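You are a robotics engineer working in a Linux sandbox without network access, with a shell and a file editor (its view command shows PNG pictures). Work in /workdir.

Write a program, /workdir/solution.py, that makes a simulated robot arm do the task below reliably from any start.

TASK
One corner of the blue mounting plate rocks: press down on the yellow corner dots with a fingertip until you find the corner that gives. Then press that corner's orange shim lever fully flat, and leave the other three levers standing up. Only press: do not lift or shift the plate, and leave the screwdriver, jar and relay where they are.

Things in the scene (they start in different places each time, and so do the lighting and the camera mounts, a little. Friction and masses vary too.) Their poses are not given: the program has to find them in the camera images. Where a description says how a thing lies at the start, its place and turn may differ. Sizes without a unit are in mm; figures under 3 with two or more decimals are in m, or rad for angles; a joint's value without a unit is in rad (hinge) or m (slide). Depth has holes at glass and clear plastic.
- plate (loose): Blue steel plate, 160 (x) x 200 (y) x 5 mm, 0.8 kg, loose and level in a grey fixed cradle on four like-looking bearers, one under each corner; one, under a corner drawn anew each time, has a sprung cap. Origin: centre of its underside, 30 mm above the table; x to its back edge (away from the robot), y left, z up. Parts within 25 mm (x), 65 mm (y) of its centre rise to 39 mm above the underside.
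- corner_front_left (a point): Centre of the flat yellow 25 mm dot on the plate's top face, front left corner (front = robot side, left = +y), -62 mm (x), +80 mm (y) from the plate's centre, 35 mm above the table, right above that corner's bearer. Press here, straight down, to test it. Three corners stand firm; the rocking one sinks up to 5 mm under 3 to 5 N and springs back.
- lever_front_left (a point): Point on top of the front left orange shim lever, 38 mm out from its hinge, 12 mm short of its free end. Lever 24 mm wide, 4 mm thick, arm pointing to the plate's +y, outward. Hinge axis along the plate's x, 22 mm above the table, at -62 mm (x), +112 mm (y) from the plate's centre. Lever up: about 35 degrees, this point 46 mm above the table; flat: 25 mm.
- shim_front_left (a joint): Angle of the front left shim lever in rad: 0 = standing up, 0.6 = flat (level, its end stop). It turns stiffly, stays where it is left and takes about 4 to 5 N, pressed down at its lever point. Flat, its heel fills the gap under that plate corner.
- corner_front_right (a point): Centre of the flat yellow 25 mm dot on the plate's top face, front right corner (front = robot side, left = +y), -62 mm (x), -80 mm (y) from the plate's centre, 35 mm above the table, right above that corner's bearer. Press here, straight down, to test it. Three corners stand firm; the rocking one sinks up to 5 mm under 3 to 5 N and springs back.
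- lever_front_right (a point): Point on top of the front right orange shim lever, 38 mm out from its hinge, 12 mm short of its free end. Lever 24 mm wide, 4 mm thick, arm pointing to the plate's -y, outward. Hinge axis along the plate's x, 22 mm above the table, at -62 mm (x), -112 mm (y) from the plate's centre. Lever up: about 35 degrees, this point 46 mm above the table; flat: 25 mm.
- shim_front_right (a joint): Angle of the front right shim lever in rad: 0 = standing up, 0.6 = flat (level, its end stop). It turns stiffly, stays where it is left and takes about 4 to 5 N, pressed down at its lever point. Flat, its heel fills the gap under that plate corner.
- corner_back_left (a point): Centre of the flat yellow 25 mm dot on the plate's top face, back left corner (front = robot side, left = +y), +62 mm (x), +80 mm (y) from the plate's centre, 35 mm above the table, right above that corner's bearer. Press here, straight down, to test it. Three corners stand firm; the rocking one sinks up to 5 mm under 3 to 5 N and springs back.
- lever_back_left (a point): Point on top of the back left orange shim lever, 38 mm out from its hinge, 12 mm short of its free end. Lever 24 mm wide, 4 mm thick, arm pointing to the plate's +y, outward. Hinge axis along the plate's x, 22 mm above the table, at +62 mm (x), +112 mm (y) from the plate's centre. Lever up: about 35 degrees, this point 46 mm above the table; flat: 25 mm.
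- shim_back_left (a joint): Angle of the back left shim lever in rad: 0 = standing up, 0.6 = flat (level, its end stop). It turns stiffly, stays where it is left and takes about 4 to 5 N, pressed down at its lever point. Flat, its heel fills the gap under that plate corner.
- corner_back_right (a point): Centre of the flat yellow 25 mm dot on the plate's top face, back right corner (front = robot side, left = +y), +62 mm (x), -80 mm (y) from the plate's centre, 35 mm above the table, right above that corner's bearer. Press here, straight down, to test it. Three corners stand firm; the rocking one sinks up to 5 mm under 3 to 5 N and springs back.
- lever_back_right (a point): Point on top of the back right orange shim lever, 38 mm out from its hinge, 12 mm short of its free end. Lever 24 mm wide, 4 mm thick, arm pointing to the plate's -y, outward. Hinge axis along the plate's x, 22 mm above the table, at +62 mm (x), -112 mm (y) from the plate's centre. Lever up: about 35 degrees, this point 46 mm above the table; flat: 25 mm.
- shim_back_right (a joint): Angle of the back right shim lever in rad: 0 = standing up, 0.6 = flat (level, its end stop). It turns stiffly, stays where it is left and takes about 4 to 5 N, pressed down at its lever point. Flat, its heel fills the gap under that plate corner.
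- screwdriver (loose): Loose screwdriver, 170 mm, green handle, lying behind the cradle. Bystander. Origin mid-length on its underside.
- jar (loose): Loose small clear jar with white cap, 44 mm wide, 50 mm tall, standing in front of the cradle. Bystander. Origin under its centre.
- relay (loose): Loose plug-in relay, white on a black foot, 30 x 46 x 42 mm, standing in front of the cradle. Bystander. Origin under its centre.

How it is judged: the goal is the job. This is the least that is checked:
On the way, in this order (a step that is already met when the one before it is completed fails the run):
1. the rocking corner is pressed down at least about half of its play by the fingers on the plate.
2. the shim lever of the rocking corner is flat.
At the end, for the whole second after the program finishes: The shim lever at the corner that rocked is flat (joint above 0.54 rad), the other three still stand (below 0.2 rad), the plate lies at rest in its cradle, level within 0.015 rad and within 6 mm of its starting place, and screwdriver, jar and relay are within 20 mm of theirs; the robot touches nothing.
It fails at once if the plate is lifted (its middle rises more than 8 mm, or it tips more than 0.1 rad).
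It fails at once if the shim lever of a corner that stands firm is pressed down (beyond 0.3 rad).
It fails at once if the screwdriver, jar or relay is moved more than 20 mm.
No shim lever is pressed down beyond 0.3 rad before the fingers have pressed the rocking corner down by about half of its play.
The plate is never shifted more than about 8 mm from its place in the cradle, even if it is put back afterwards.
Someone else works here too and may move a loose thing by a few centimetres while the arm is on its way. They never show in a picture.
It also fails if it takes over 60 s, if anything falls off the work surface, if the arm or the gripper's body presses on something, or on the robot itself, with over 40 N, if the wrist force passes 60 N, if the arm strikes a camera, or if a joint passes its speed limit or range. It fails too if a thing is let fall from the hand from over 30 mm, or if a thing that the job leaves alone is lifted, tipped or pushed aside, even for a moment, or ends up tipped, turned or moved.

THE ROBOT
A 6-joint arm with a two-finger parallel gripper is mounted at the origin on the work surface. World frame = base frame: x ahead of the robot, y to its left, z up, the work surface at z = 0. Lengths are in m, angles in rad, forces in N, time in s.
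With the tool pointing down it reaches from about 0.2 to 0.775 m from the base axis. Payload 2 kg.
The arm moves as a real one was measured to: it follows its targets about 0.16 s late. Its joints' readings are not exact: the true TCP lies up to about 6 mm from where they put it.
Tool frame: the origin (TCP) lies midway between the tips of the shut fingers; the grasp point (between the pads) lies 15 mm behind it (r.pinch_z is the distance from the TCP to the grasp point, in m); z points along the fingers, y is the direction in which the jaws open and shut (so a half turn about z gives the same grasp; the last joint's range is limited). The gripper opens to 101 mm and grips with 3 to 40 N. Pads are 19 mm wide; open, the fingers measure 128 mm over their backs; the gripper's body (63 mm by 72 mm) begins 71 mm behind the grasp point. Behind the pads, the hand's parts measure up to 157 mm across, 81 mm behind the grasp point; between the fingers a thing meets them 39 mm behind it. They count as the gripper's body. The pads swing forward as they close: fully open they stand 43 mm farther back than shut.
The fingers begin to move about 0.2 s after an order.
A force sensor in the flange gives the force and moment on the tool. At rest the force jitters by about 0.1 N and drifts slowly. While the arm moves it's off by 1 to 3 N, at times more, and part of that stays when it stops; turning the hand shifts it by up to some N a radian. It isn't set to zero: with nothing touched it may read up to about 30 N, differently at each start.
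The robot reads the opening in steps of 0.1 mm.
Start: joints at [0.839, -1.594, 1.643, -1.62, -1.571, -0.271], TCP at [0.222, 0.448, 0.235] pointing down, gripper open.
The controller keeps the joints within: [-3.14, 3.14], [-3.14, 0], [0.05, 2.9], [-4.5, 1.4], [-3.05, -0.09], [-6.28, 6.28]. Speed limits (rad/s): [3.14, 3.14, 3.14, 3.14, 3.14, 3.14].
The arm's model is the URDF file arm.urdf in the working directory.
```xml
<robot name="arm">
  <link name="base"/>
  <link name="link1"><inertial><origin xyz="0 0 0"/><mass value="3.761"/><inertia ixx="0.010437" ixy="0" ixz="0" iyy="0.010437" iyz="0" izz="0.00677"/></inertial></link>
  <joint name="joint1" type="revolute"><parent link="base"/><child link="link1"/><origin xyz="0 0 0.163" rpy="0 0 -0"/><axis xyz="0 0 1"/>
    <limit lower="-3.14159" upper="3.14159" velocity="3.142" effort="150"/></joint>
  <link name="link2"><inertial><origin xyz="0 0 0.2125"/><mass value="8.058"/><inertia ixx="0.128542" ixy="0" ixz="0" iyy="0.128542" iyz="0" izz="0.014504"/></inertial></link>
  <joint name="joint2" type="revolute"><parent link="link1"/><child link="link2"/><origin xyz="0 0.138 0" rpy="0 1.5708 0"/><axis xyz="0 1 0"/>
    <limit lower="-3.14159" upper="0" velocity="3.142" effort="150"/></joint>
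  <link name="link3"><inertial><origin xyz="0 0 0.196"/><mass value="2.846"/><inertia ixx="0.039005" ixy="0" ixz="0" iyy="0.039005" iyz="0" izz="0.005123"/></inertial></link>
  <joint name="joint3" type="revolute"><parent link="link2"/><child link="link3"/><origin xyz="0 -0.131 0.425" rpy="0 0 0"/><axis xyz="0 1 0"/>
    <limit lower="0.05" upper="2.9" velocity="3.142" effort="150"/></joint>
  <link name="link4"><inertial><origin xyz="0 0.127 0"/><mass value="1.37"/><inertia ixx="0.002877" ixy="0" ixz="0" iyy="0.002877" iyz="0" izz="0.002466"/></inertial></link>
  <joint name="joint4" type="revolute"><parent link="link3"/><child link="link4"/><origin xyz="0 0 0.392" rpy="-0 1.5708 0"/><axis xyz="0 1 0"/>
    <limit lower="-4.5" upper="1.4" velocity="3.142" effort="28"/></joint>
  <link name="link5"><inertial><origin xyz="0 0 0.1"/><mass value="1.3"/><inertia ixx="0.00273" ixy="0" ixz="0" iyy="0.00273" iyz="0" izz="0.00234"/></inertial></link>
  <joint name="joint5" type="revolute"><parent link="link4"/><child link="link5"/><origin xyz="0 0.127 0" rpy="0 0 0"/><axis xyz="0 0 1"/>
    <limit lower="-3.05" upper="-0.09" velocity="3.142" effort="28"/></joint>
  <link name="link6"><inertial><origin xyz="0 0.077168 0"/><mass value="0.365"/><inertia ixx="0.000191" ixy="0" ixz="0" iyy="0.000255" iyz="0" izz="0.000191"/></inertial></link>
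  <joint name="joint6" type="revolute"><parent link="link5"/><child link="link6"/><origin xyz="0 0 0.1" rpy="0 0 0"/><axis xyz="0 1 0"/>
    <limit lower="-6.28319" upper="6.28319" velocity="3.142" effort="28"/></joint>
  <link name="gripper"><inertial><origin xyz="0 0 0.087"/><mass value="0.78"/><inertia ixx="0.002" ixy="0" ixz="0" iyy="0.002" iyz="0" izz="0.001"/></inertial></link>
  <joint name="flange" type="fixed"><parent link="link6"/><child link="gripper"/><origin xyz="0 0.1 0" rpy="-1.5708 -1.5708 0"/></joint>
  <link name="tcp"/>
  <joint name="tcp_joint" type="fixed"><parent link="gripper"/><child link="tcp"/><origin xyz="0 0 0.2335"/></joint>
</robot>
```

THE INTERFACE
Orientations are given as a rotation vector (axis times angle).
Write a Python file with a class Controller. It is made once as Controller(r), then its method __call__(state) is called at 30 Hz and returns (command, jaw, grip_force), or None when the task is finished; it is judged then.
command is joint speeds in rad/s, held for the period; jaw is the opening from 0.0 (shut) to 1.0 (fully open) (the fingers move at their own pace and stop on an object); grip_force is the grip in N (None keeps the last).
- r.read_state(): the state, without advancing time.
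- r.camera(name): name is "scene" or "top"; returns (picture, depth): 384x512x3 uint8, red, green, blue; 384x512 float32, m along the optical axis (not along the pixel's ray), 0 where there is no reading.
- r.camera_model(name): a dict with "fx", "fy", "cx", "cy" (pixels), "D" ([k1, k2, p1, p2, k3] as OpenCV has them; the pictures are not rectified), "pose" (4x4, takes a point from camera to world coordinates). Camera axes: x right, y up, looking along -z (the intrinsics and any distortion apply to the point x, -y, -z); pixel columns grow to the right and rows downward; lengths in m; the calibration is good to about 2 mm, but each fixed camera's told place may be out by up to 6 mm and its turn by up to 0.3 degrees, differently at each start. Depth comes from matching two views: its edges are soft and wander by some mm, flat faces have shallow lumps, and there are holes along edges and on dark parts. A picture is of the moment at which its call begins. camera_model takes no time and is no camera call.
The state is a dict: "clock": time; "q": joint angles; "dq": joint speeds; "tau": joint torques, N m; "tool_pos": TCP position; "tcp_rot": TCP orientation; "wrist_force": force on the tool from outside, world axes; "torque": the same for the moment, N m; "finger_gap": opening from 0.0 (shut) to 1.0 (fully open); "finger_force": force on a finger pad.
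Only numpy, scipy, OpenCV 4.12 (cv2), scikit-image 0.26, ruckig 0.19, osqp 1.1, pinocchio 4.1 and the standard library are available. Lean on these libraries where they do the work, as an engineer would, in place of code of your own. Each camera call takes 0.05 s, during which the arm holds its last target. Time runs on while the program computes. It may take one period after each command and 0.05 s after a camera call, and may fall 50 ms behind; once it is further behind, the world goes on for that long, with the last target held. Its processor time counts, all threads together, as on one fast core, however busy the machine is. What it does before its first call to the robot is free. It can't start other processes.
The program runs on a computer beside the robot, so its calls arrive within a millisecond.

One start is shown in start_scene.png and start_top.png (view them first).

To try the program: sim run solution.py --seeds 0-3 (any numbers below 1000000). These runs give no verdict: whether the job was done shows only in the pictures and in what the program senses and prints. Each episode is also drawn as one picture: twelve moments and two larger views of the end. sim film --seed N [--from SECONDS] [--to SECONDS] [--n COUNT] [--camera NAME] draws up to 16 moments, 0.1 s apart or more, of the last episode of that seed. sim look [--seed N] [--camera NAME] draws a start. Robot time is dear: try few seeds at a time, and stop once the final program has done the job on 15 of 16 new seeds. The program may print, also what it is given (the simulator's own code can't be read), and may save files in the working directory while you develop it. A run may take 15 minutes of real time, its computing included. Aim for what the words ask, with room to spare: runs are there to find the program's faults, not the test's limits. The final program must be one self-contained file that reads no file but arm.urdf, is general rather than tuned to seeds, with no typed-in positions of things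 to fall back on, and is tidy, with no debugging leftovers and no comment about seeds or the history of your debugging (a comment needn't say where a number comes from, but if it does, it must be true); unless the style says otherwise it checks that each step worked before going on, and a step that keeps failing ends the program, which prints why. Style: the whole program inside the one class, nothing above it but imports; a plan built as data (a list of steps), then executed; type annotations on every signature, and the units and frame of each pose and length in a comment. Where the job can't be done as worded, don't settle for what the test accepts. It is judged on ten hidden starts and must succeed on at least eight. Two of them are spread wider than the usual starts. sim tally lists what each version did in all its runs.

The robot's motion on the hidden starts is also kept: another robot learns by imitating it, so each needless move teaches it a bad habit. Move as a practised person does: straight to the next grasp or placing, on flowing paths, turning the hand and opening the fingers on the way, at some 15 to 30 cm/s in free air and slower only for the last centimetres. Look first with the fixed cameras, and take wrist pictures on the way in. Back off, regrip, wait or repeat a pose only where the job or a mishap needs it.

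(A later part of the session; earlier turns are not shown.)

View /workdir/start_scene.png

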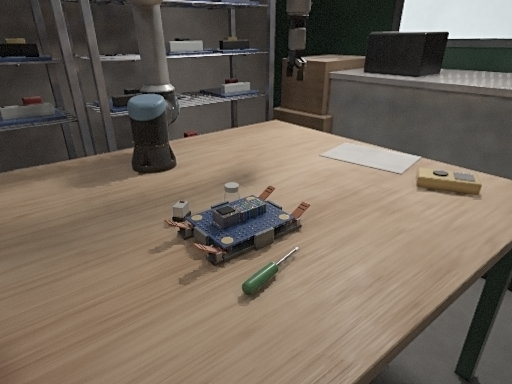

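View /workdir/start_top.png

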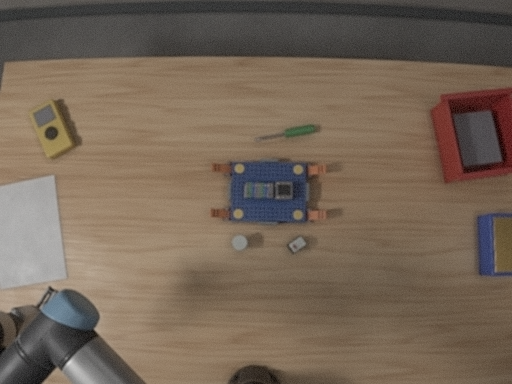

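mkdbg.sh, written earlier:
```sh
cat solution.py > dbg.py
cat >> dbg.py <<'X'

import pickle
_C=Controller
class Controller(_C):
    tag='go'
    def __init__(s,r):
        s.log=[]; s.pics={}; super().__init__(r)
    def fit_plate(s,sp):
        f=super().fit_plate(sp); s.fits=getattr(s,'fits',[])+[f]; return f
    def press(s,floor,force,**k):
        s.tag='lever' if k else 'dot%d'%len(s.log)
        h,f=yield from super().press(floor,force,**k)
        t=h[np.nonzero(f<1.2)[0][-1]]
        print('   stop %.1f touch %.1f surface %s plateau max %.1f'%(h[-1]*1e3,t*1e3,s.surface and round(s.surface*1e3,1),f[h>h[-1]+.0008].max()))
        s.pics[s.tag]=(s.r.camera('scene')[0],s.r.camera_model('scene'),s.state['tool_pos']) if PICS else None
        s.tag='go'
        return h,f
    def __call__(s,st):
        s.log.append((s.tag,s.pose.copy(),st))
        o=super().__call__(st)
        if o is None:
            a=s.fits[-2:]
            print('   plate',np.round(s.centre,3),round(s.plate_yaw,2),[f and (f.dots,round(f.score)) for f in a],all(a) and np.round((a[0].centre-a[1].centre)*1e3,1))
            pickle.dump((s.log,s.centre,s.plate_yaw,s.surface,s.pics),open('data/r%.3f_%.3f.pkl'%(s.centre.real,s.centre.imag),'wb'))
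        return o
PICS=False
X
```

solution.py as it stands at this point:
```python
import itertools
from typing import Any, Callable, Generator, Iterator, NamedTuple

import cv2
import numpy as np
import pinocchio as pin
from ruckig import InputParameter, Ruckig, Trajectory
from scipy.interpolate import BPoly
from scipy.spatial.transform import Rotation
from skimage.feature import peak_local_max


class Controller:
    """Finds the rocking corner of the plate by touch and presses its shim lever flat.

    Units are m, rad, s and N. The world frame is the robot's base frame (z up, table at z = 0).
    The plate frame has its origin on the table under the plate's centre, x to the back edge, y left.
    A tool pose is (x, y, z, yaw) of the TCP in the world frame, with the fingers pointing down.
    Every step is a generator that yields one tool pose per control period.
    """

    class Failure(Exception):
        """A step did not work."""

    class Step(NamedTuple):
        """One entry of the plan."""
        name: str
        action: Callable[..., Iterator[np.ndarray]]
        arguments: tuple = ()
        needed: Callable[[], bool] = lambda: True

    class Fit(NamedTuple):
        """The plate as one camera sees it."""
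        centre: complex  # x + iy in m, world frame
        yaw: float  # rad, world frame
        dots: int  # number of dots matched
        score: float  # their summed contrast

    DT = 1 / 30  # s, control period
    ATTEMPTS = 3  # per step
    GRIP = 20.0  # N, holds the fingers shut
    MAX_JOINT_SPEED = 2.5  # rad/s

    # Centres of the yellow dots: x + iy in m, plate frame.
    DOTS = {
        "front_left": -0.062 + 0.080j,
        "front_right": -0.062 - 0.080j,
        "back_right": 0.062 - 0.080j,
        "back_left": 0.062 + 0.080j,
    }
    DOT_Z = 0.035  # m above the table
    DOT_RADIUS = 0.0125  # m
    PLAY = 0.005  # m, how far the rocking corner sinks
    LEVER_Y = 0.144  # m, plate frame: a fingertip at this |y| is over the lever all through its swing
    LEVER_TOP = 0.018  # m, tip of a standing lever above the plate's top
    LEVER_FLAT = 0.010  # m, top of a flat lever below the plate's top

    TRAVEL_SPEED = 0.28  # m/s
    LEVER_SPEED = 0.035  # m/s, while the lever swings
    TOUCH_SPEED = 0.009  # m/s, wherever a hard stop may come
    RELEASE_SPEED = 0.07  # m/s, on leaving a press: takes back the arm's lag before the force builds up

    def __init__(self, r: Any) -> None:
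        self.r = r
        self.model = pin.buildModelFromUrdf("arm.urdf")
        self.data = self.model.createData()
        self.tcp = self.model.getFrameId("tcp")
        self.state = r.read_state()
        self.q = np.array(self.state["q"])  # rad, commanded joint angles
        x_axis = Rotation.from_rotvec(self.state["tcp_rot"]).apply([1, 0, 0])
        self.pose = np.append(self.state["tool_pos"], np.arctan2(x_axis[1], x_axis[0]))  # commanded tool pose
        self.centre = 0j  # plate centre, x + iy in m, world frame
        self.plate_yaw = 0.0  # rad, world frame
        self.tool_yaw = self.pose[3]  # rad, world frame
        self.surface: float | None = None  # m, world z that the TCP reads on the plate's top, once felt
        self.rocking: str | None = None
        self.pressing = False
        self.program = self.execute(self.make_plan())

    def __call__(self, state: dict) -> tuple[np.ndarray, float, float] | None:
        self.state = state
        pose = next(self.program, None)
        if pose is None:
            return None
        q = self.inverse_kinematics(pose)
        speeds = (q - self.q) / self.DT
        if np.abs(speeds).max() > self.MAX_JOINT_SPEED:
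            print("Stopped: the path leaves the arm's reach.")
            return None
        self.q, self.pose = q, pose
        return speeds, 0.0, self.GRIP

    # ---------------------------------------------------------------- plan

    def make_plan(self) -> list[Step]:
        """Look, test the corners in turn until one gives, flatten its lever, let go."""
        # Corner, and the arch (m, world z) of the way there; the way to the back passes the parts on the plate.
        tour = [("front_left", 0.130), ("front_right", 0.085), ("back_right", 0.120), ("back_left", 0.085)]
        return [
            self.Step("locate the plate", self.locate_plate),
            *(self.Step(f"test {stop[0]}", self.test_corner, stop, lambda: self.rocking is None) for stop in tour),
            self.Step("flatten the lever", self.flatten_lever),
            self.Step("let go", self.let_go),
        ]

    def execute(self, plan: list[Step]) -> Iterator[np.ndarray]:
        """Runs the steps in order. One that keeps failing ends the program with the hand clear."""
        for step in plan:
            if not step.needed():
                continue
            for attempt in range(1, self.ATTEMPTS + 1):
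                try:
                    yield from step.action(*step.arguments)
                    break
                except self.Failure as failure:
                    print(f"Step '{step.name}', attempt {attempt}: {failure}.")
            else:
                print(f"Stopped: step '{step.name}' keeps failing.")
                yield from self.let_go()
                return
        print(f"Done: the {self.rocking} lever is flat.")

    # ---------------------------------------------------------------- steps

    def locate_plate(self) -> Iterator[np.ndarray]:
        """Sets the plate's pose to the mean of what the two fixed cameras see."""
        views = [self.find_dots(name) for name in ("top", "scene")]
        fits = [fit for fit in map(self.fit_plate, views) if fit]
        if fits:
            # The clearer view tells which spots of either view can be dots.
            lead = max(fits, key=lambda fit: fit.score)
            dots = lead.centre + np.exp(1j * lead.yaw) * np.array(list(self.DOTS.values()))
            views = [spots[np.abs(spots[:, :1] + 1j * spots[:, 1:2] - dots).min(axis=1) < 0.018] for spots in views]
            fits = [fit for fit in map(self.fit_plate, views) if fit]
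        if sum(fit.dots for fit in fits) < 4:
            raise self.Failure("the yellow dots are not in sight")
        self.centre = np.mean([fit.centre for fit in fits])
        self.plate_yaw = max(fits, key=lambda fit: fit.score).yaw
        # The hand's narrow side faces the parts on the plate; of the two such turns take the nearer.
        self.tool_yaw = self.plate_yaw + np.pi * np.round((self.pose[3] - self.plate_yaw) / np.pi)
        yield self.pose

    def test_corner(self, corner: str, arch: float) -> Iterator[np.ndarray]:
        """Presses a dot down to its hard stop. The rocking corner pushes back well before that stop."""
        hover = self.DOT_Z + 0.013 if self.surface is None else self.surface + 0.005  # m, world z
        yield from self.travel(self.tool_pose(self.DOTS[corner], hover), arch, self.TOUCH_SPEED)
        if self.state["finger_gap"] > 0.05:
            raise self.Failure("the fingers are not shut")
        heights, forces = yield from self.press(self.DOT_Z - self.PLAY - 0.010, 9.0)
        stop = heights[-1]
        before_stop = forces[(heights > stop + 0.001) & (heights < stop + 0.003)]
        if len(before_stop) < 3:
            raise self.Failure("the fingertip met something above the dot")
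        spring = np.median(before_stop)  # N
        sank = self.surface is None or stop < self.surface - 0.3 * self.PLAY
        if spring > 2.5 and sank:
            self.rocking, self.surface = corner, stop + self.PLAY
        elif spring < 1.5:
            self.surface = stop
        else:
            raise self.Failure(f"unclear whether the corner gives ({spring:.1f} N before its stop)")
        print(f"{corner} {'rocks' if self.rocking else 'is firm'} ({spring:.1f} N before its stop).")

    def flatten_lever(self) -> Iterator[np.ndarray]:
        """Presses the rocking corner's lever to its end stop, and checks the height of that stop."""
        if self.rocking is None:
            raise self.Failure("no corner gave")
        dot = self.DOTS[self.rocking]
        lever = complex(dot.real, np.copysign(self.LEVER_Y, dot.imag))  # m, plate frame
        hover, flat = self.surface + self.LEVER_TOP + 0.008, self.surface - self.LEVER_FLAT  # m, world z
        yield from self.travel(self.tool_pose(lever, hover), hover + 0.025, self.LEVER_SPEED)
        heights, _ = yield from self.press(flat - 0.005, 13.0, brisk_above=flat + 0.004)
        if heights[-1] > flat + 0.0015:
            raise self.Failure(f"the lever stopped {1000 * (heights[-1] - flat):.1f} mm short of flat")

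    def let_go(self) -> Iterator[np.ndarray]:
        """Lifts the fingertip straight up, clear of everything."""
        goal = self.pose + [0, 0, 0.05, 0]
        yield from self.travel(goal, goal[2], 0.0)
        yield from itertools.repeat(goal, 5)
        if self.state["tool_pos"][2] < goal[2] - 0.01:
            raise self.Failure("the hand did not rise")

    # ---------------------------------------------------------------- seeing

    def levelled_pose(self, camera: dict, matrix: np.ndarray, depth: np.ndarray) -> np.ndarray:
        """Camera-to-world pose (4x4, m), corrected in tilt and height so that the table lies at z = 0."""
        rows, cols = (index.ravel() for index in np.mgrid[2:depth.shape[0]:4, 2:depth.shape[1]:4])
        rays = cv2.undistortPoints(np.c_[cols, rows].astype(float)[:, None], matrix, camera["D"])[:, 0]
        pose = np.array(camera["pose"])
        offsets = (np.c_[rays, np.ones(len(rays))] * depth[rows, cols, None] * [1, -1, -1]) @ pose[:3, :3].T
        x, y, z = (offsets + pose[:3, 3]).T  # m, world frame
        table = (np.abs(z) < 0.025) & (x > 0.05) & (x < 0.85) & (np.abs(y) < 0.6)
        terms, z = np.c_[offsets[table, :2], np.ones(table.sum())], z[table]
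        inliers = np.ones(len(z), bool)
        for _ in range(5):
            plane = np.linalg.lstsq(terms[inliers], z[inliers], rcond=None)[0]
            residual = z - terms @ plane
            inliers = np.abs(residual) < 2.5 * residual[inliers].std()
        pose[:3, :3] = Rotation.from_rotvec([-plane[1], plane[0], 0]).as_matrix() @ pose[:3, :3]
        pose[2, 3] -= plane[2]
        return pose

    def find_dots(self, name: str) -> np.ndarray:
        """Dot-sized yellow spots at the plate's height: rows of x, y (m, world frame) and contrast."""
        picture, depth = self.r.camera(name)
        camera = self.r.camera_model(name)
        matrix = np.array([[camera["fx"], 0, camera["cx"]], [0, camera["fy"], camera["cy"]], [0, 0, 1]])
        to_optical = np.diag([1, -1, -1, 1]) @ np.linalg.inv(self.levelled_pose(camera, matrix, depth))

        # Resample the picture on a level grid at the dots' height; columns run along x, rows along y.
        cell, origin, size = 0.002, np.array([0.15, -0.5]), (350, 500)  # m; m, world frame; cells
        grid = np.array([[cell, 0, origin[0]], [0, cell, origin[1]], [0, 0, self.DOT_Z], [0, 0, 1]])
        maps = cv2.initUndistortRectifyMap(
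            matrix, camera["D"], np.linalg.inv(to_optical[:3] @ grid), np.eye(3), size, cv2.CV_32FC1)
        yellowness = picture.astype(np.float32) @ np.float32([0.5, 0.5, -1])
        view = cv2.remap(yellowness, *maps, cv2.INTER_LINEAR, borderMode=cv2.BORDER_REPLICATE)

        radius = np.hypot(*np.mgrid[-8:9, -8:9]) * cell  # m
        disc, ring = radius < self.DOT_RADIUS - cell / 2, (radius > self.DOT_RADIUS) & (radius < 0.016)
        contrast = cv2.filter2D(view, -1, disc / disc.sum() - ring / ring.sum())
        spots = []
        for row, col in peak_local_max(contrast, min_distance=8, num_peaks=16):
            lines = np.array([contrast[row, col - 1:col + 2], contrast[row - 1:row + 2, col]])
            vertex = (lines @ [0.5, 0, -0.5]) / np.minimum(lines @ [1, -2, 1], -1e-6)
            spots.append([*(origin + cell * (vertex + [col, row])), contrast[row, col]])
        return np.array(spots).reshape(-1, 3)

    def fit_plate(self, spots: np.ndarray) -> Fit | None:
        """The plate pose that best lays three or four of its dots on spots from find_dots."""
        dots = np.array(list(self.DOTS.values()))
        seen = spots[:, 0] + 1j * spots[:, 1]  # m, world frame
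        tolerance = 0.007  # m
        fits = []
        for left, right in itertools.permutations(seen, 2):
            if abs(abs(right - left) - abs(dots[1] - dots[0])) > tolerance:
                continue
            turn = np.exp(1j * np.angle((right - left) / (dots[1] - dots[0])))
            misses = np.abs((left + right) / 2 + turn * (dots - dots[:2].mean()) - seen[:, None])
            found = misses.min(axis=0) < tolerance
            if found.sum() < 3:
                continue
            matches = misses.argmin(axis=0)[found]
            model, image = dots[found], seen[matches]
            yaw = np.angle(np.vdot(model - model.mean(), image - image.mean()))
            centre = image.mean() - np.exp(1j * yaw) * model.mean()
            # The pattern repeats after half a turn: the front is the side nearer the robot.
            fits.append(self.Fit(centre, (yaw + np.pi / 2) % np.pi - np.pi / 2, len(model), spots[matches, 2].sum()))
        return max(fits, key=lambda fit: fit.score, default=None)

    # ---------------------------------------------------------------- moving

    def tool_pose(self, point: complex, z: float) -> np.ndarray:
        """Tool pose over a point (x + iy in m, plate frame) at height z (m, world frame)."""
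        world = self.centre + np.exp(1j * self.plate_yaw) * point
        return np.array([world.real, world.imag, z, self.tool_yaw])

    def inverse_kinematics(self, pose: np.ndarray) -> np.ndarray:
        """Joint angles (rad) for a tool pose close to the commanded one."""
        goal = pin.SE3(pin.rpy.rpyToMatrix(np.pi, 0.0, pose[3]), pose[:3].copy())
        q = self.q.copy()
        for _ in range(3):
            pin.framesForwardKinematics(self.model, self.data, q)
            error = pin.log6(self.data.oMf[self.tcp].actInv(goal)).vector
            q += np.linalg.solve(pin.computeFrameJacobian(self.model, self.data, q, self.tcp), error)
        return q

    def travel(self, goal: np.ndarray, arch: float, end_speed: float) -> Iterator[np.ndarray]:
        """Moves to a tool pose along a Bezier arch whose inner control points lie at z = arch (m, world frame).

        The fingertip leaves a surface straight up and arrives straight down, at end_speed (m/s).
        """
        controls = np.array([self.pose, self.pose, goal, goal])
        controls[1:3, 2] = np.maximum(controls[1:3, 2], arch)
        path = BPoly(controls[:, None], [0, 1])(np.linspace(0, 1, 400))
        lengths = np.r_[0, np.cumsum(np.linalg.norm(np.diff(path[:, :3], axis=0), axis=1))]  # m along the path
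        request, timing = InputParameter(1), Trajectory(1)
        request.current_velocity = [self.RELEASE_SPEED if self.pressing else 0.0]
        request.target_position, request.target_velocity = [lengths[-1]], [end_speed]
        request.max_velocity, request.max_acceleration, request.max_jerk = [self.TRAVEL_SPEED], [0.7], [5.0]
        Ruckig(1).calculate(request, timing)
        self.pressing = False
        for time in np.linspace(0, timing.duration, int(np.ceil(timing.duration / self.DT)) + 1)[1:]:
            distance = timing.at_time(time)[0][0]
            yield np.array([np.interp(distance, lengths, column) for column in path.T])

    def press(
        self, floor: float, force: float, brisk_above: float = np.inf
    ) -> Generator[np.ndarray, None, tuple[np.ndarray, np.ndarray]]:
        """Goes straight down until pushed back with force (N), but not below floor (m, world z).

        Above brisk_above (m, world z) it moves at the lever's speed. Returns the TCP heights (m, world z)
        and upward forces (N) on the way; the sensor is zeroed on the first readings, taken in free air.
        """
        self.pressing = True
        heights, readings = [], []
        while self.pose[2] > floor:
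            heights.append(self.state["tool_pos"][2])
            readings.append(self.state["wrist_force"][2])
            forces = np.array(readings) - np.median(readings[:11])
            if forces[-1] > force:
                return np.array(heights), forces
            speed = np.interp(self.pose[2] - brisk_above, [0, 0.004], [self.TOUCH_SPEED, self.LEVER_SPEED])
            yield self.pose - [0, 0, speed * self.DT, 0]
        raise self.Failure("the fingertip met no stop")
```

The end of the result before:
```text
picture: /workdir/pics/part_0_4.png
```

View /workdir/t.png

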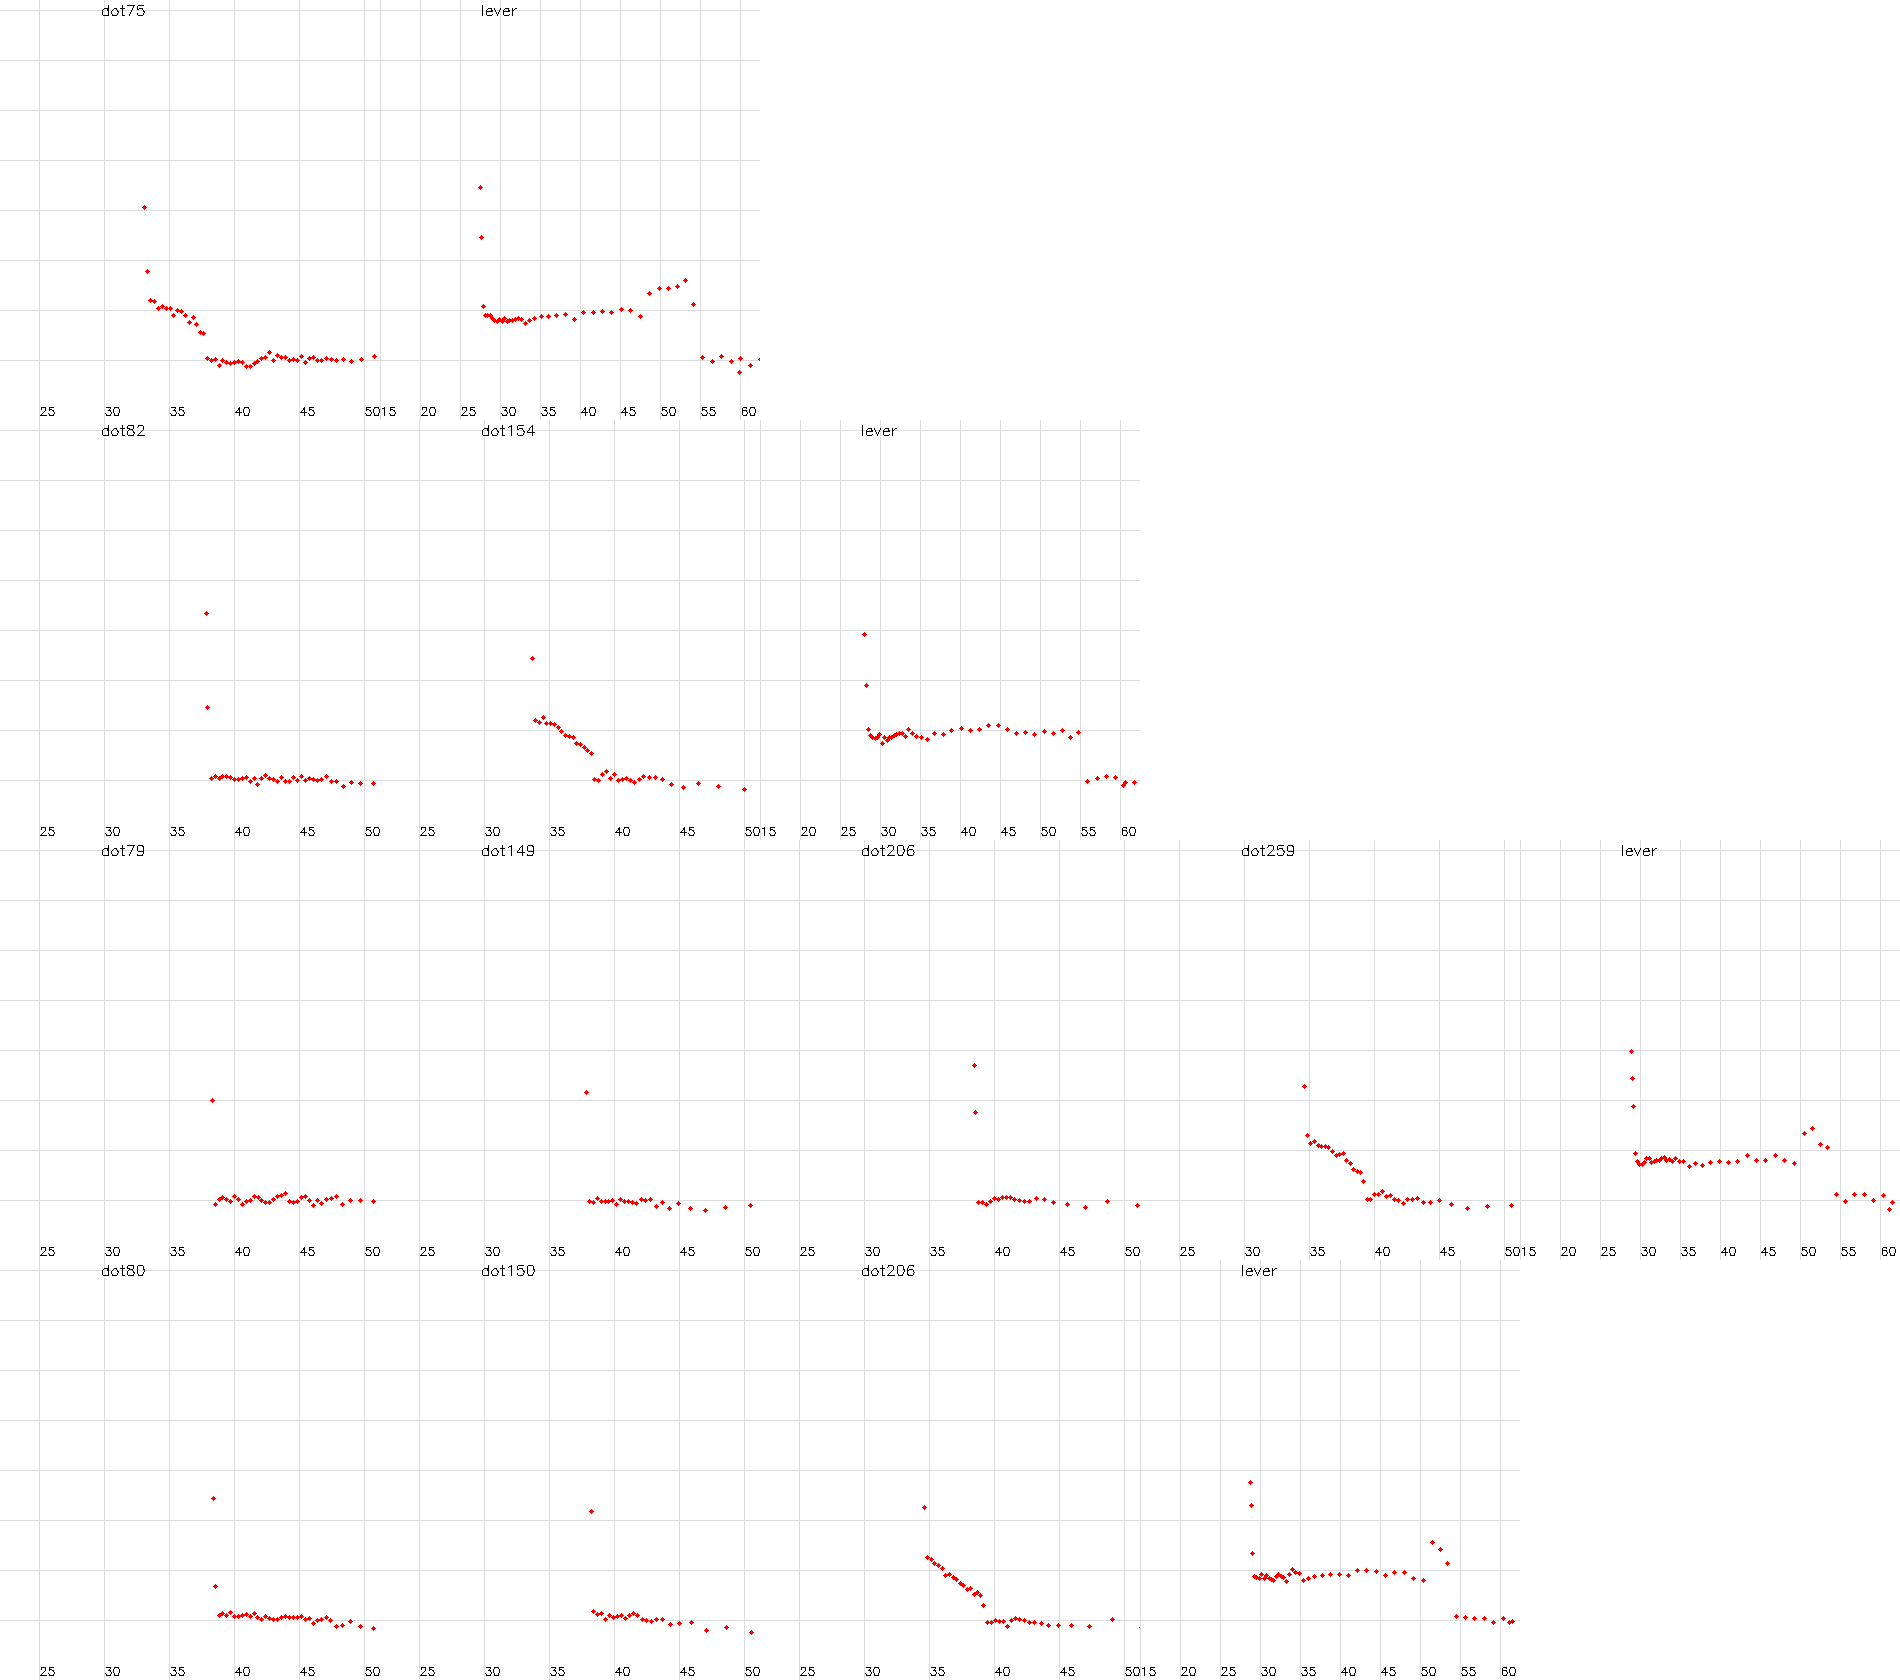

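```bash
cd /workdir; python3 - <<'E'
s=open('solution.py').read()
def rp(a,b):
    global s
    assert s.count(a)==1,a
    s=s.replace(a,b)
rp("spring > 2.5 and","spring > 3.0 and")
rp("spring < 1.5:","spring < 2.2:")
rp("np.median(readings[:11])","np.median(readings[:12][-7:])")
rp("the sensor is zeroed on the first readings, taken in free air.","the sensor is zeroed early in the descent, still in free air.")
rp("flat + 0.0015","flat + 0.001")
rp("""        controls[1:3, 2] = np.maximum(controls[1:3, 2], arch)
""","""        if np.linalg.norm(goal[:2] - self.pose[:2]) > 0.001:
            controls[1:3, 2] = np.maximum(controls[1:3, 2], arch)
""")
rp("""arrives straight down, at end_speed (m/s).
""","""arrives straight down, at end_speed (m/s).
        A purely vertical move needs no arch and goes straight.
""")
rp("camera: dict, matrix","camera: dict[str, Any], matrix")
rp("state: dict)","state: dict[str, Any])")
open('solution.py','w').write(s)
m=open('mkdbg.sh').read()
m=m.replace("        s.pics[s.tag]=(s.r.camera('scene')[0],s.r.camera_model('scene'),s.state['tool_pos']) if PICS else None\n","        s.snap=len(s.log)+1\n")
m=m.replace("        o=super().__call__(st)\n","        if len(s.log)==getattr(s,'snap',-1): s.pics[s.snap]=(s.r.camera('scene')[0],s.r.camera_model('scene'),st['tool_pos'])\n        o=super().__call__(st)\n")
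open('mkdbg.sh','w').write(m)
E
sh mkdbg.sh; rm data/r*; sim run dbg.py --seeds 6-9
cat > crop.py <<'E'
exec(open('p.py').read().split('S=.002')[0])
rows=[]
for f in sorted(glob.glob('data/r*')):
    log,c,yaw,surf,pics=pickle.load(open(f,'rb'));r=[]
    for im,m,p in pics.values():
        u,v=proj(m,p).astype(int);r.append(cv2.resize(im[v-35:v+20,u-32:u+32],None,fx=6,fy=6,interpolation=cv2.INTER_CUBIC))
    r+=[r[0]*0]*(5-len(r));rows.append(np.hstack(r))
cv2.imwrite('t.png',np.vstack(rows)[...,::-1])
E
python3 crop.py
```

View /workdir/t.png

```text
seed 6: ran (12.47 s)
  peaks (forces smoothed over 0.04 s; joint_speed as a share of its limit): {'wrist_N': 22.62, 'joint_speed': 0.23}
  printed:
       stop 37.8 touch 37.9 surface None plateau max 0.3
    front_left is firm (-0.1 N before its stop).
       stop 37.7 touch 38.1 surface 37.8 plateau max 0.7
    front_right is firm (0.1 N before its stop).
       stop 34.0 touch 38.6 surface 37.7 plateau max 5.4
    back_right rocks (4.5 N before its stop).
       stop 28.3 touch 52.7 surface 39.0 plateau max 4.3
    Done: the back_right lever is flat.
       plate (0.488+0.038j) 0.01 [(4, 112), (4, 36)] (-1.9+4.1j)
seed 7: ran (14.38 s)
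  peaks (forces smoothed over 0.04 s; joint_speed as a share of its limit): {'wrist_N': 19.95, 'joint_speed': 0.25}
  printed:
       stop 38.2 touch 38.6 surface None plateau max 0.6
    front_left is firm (0.2 N before its stop).
       stop 38.2 touch 38.5 surface 38.2 plateau max 0.3
    front_right is firm (-0.2 N before its stop).
       stop 39.0 touch 39.4 surface 38.2 plateau max 0.7
    back_right is firm (0.2 N before its stop).
       stop 34.5 touch 39.4 surface 39.0 plateau max 5.9
    back_left rocks (4.9 N before its stop).
       stop 28.8 touch 56.8 surface 39.5 plateau max 7.4
    Done: the back_left lever is flat.
       plate (0.565+0.075j) 0.13 [(4, 153), (4, 73)] (-4.6-2.5j)
seed 8: ran (10.52 s)
  peaks (forces smoothed over 0.04 s; joint_speed as a share of its limit): {'wrist_N': 21.05, 'joint_speed': 0.2}
  printed:
       stop 37.8 touch 38.2 surface None plateau max 0.4
    front_left is firm (0.1 N before its stop).
       stop 33.4 touch 38.4 surface 37.8 plateau max 5.1
    front_right rocks (4.5 N before its stop).
       stop 27.9 touch 56.8 surface 38.4 plateau max 7.4
    Done: the front_right lever is flat.
       plate (0.513+0.086j) 0.38 [(4, 148), (4, 57)] (-4.3-2.2j)
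seed 9: ran (9.23 s)
  peaks (forces smoothed over 0.04 s; joint_speed as a share of its limit): {'wrist_N': 20.76, 'joint_speed': 0.23}
  printed:
       stop 33.1 touch 38.0 surface None plateau max 5.8
    front_left rocks (5.0 N before its stop).
       stop 27.4 touch 55.4 surface 38.1 plateau max 7.1
    Done: the front_left lever is flat.
       plate (0.513-0.116j) 0.22 [(4, 142), (4, 119)] (10.1+2.9j)
seed 6 drawn, picture: /workdir/pics/film_18_6.png
seed 7 drawn, picture: /workdir/pics/film_18_7.png
seed 8 drawn, picture: /workdir/pics/film_18_8.png
seed 9 drawn, picture: /workdir/pics/film_18_9.png
4 run
```

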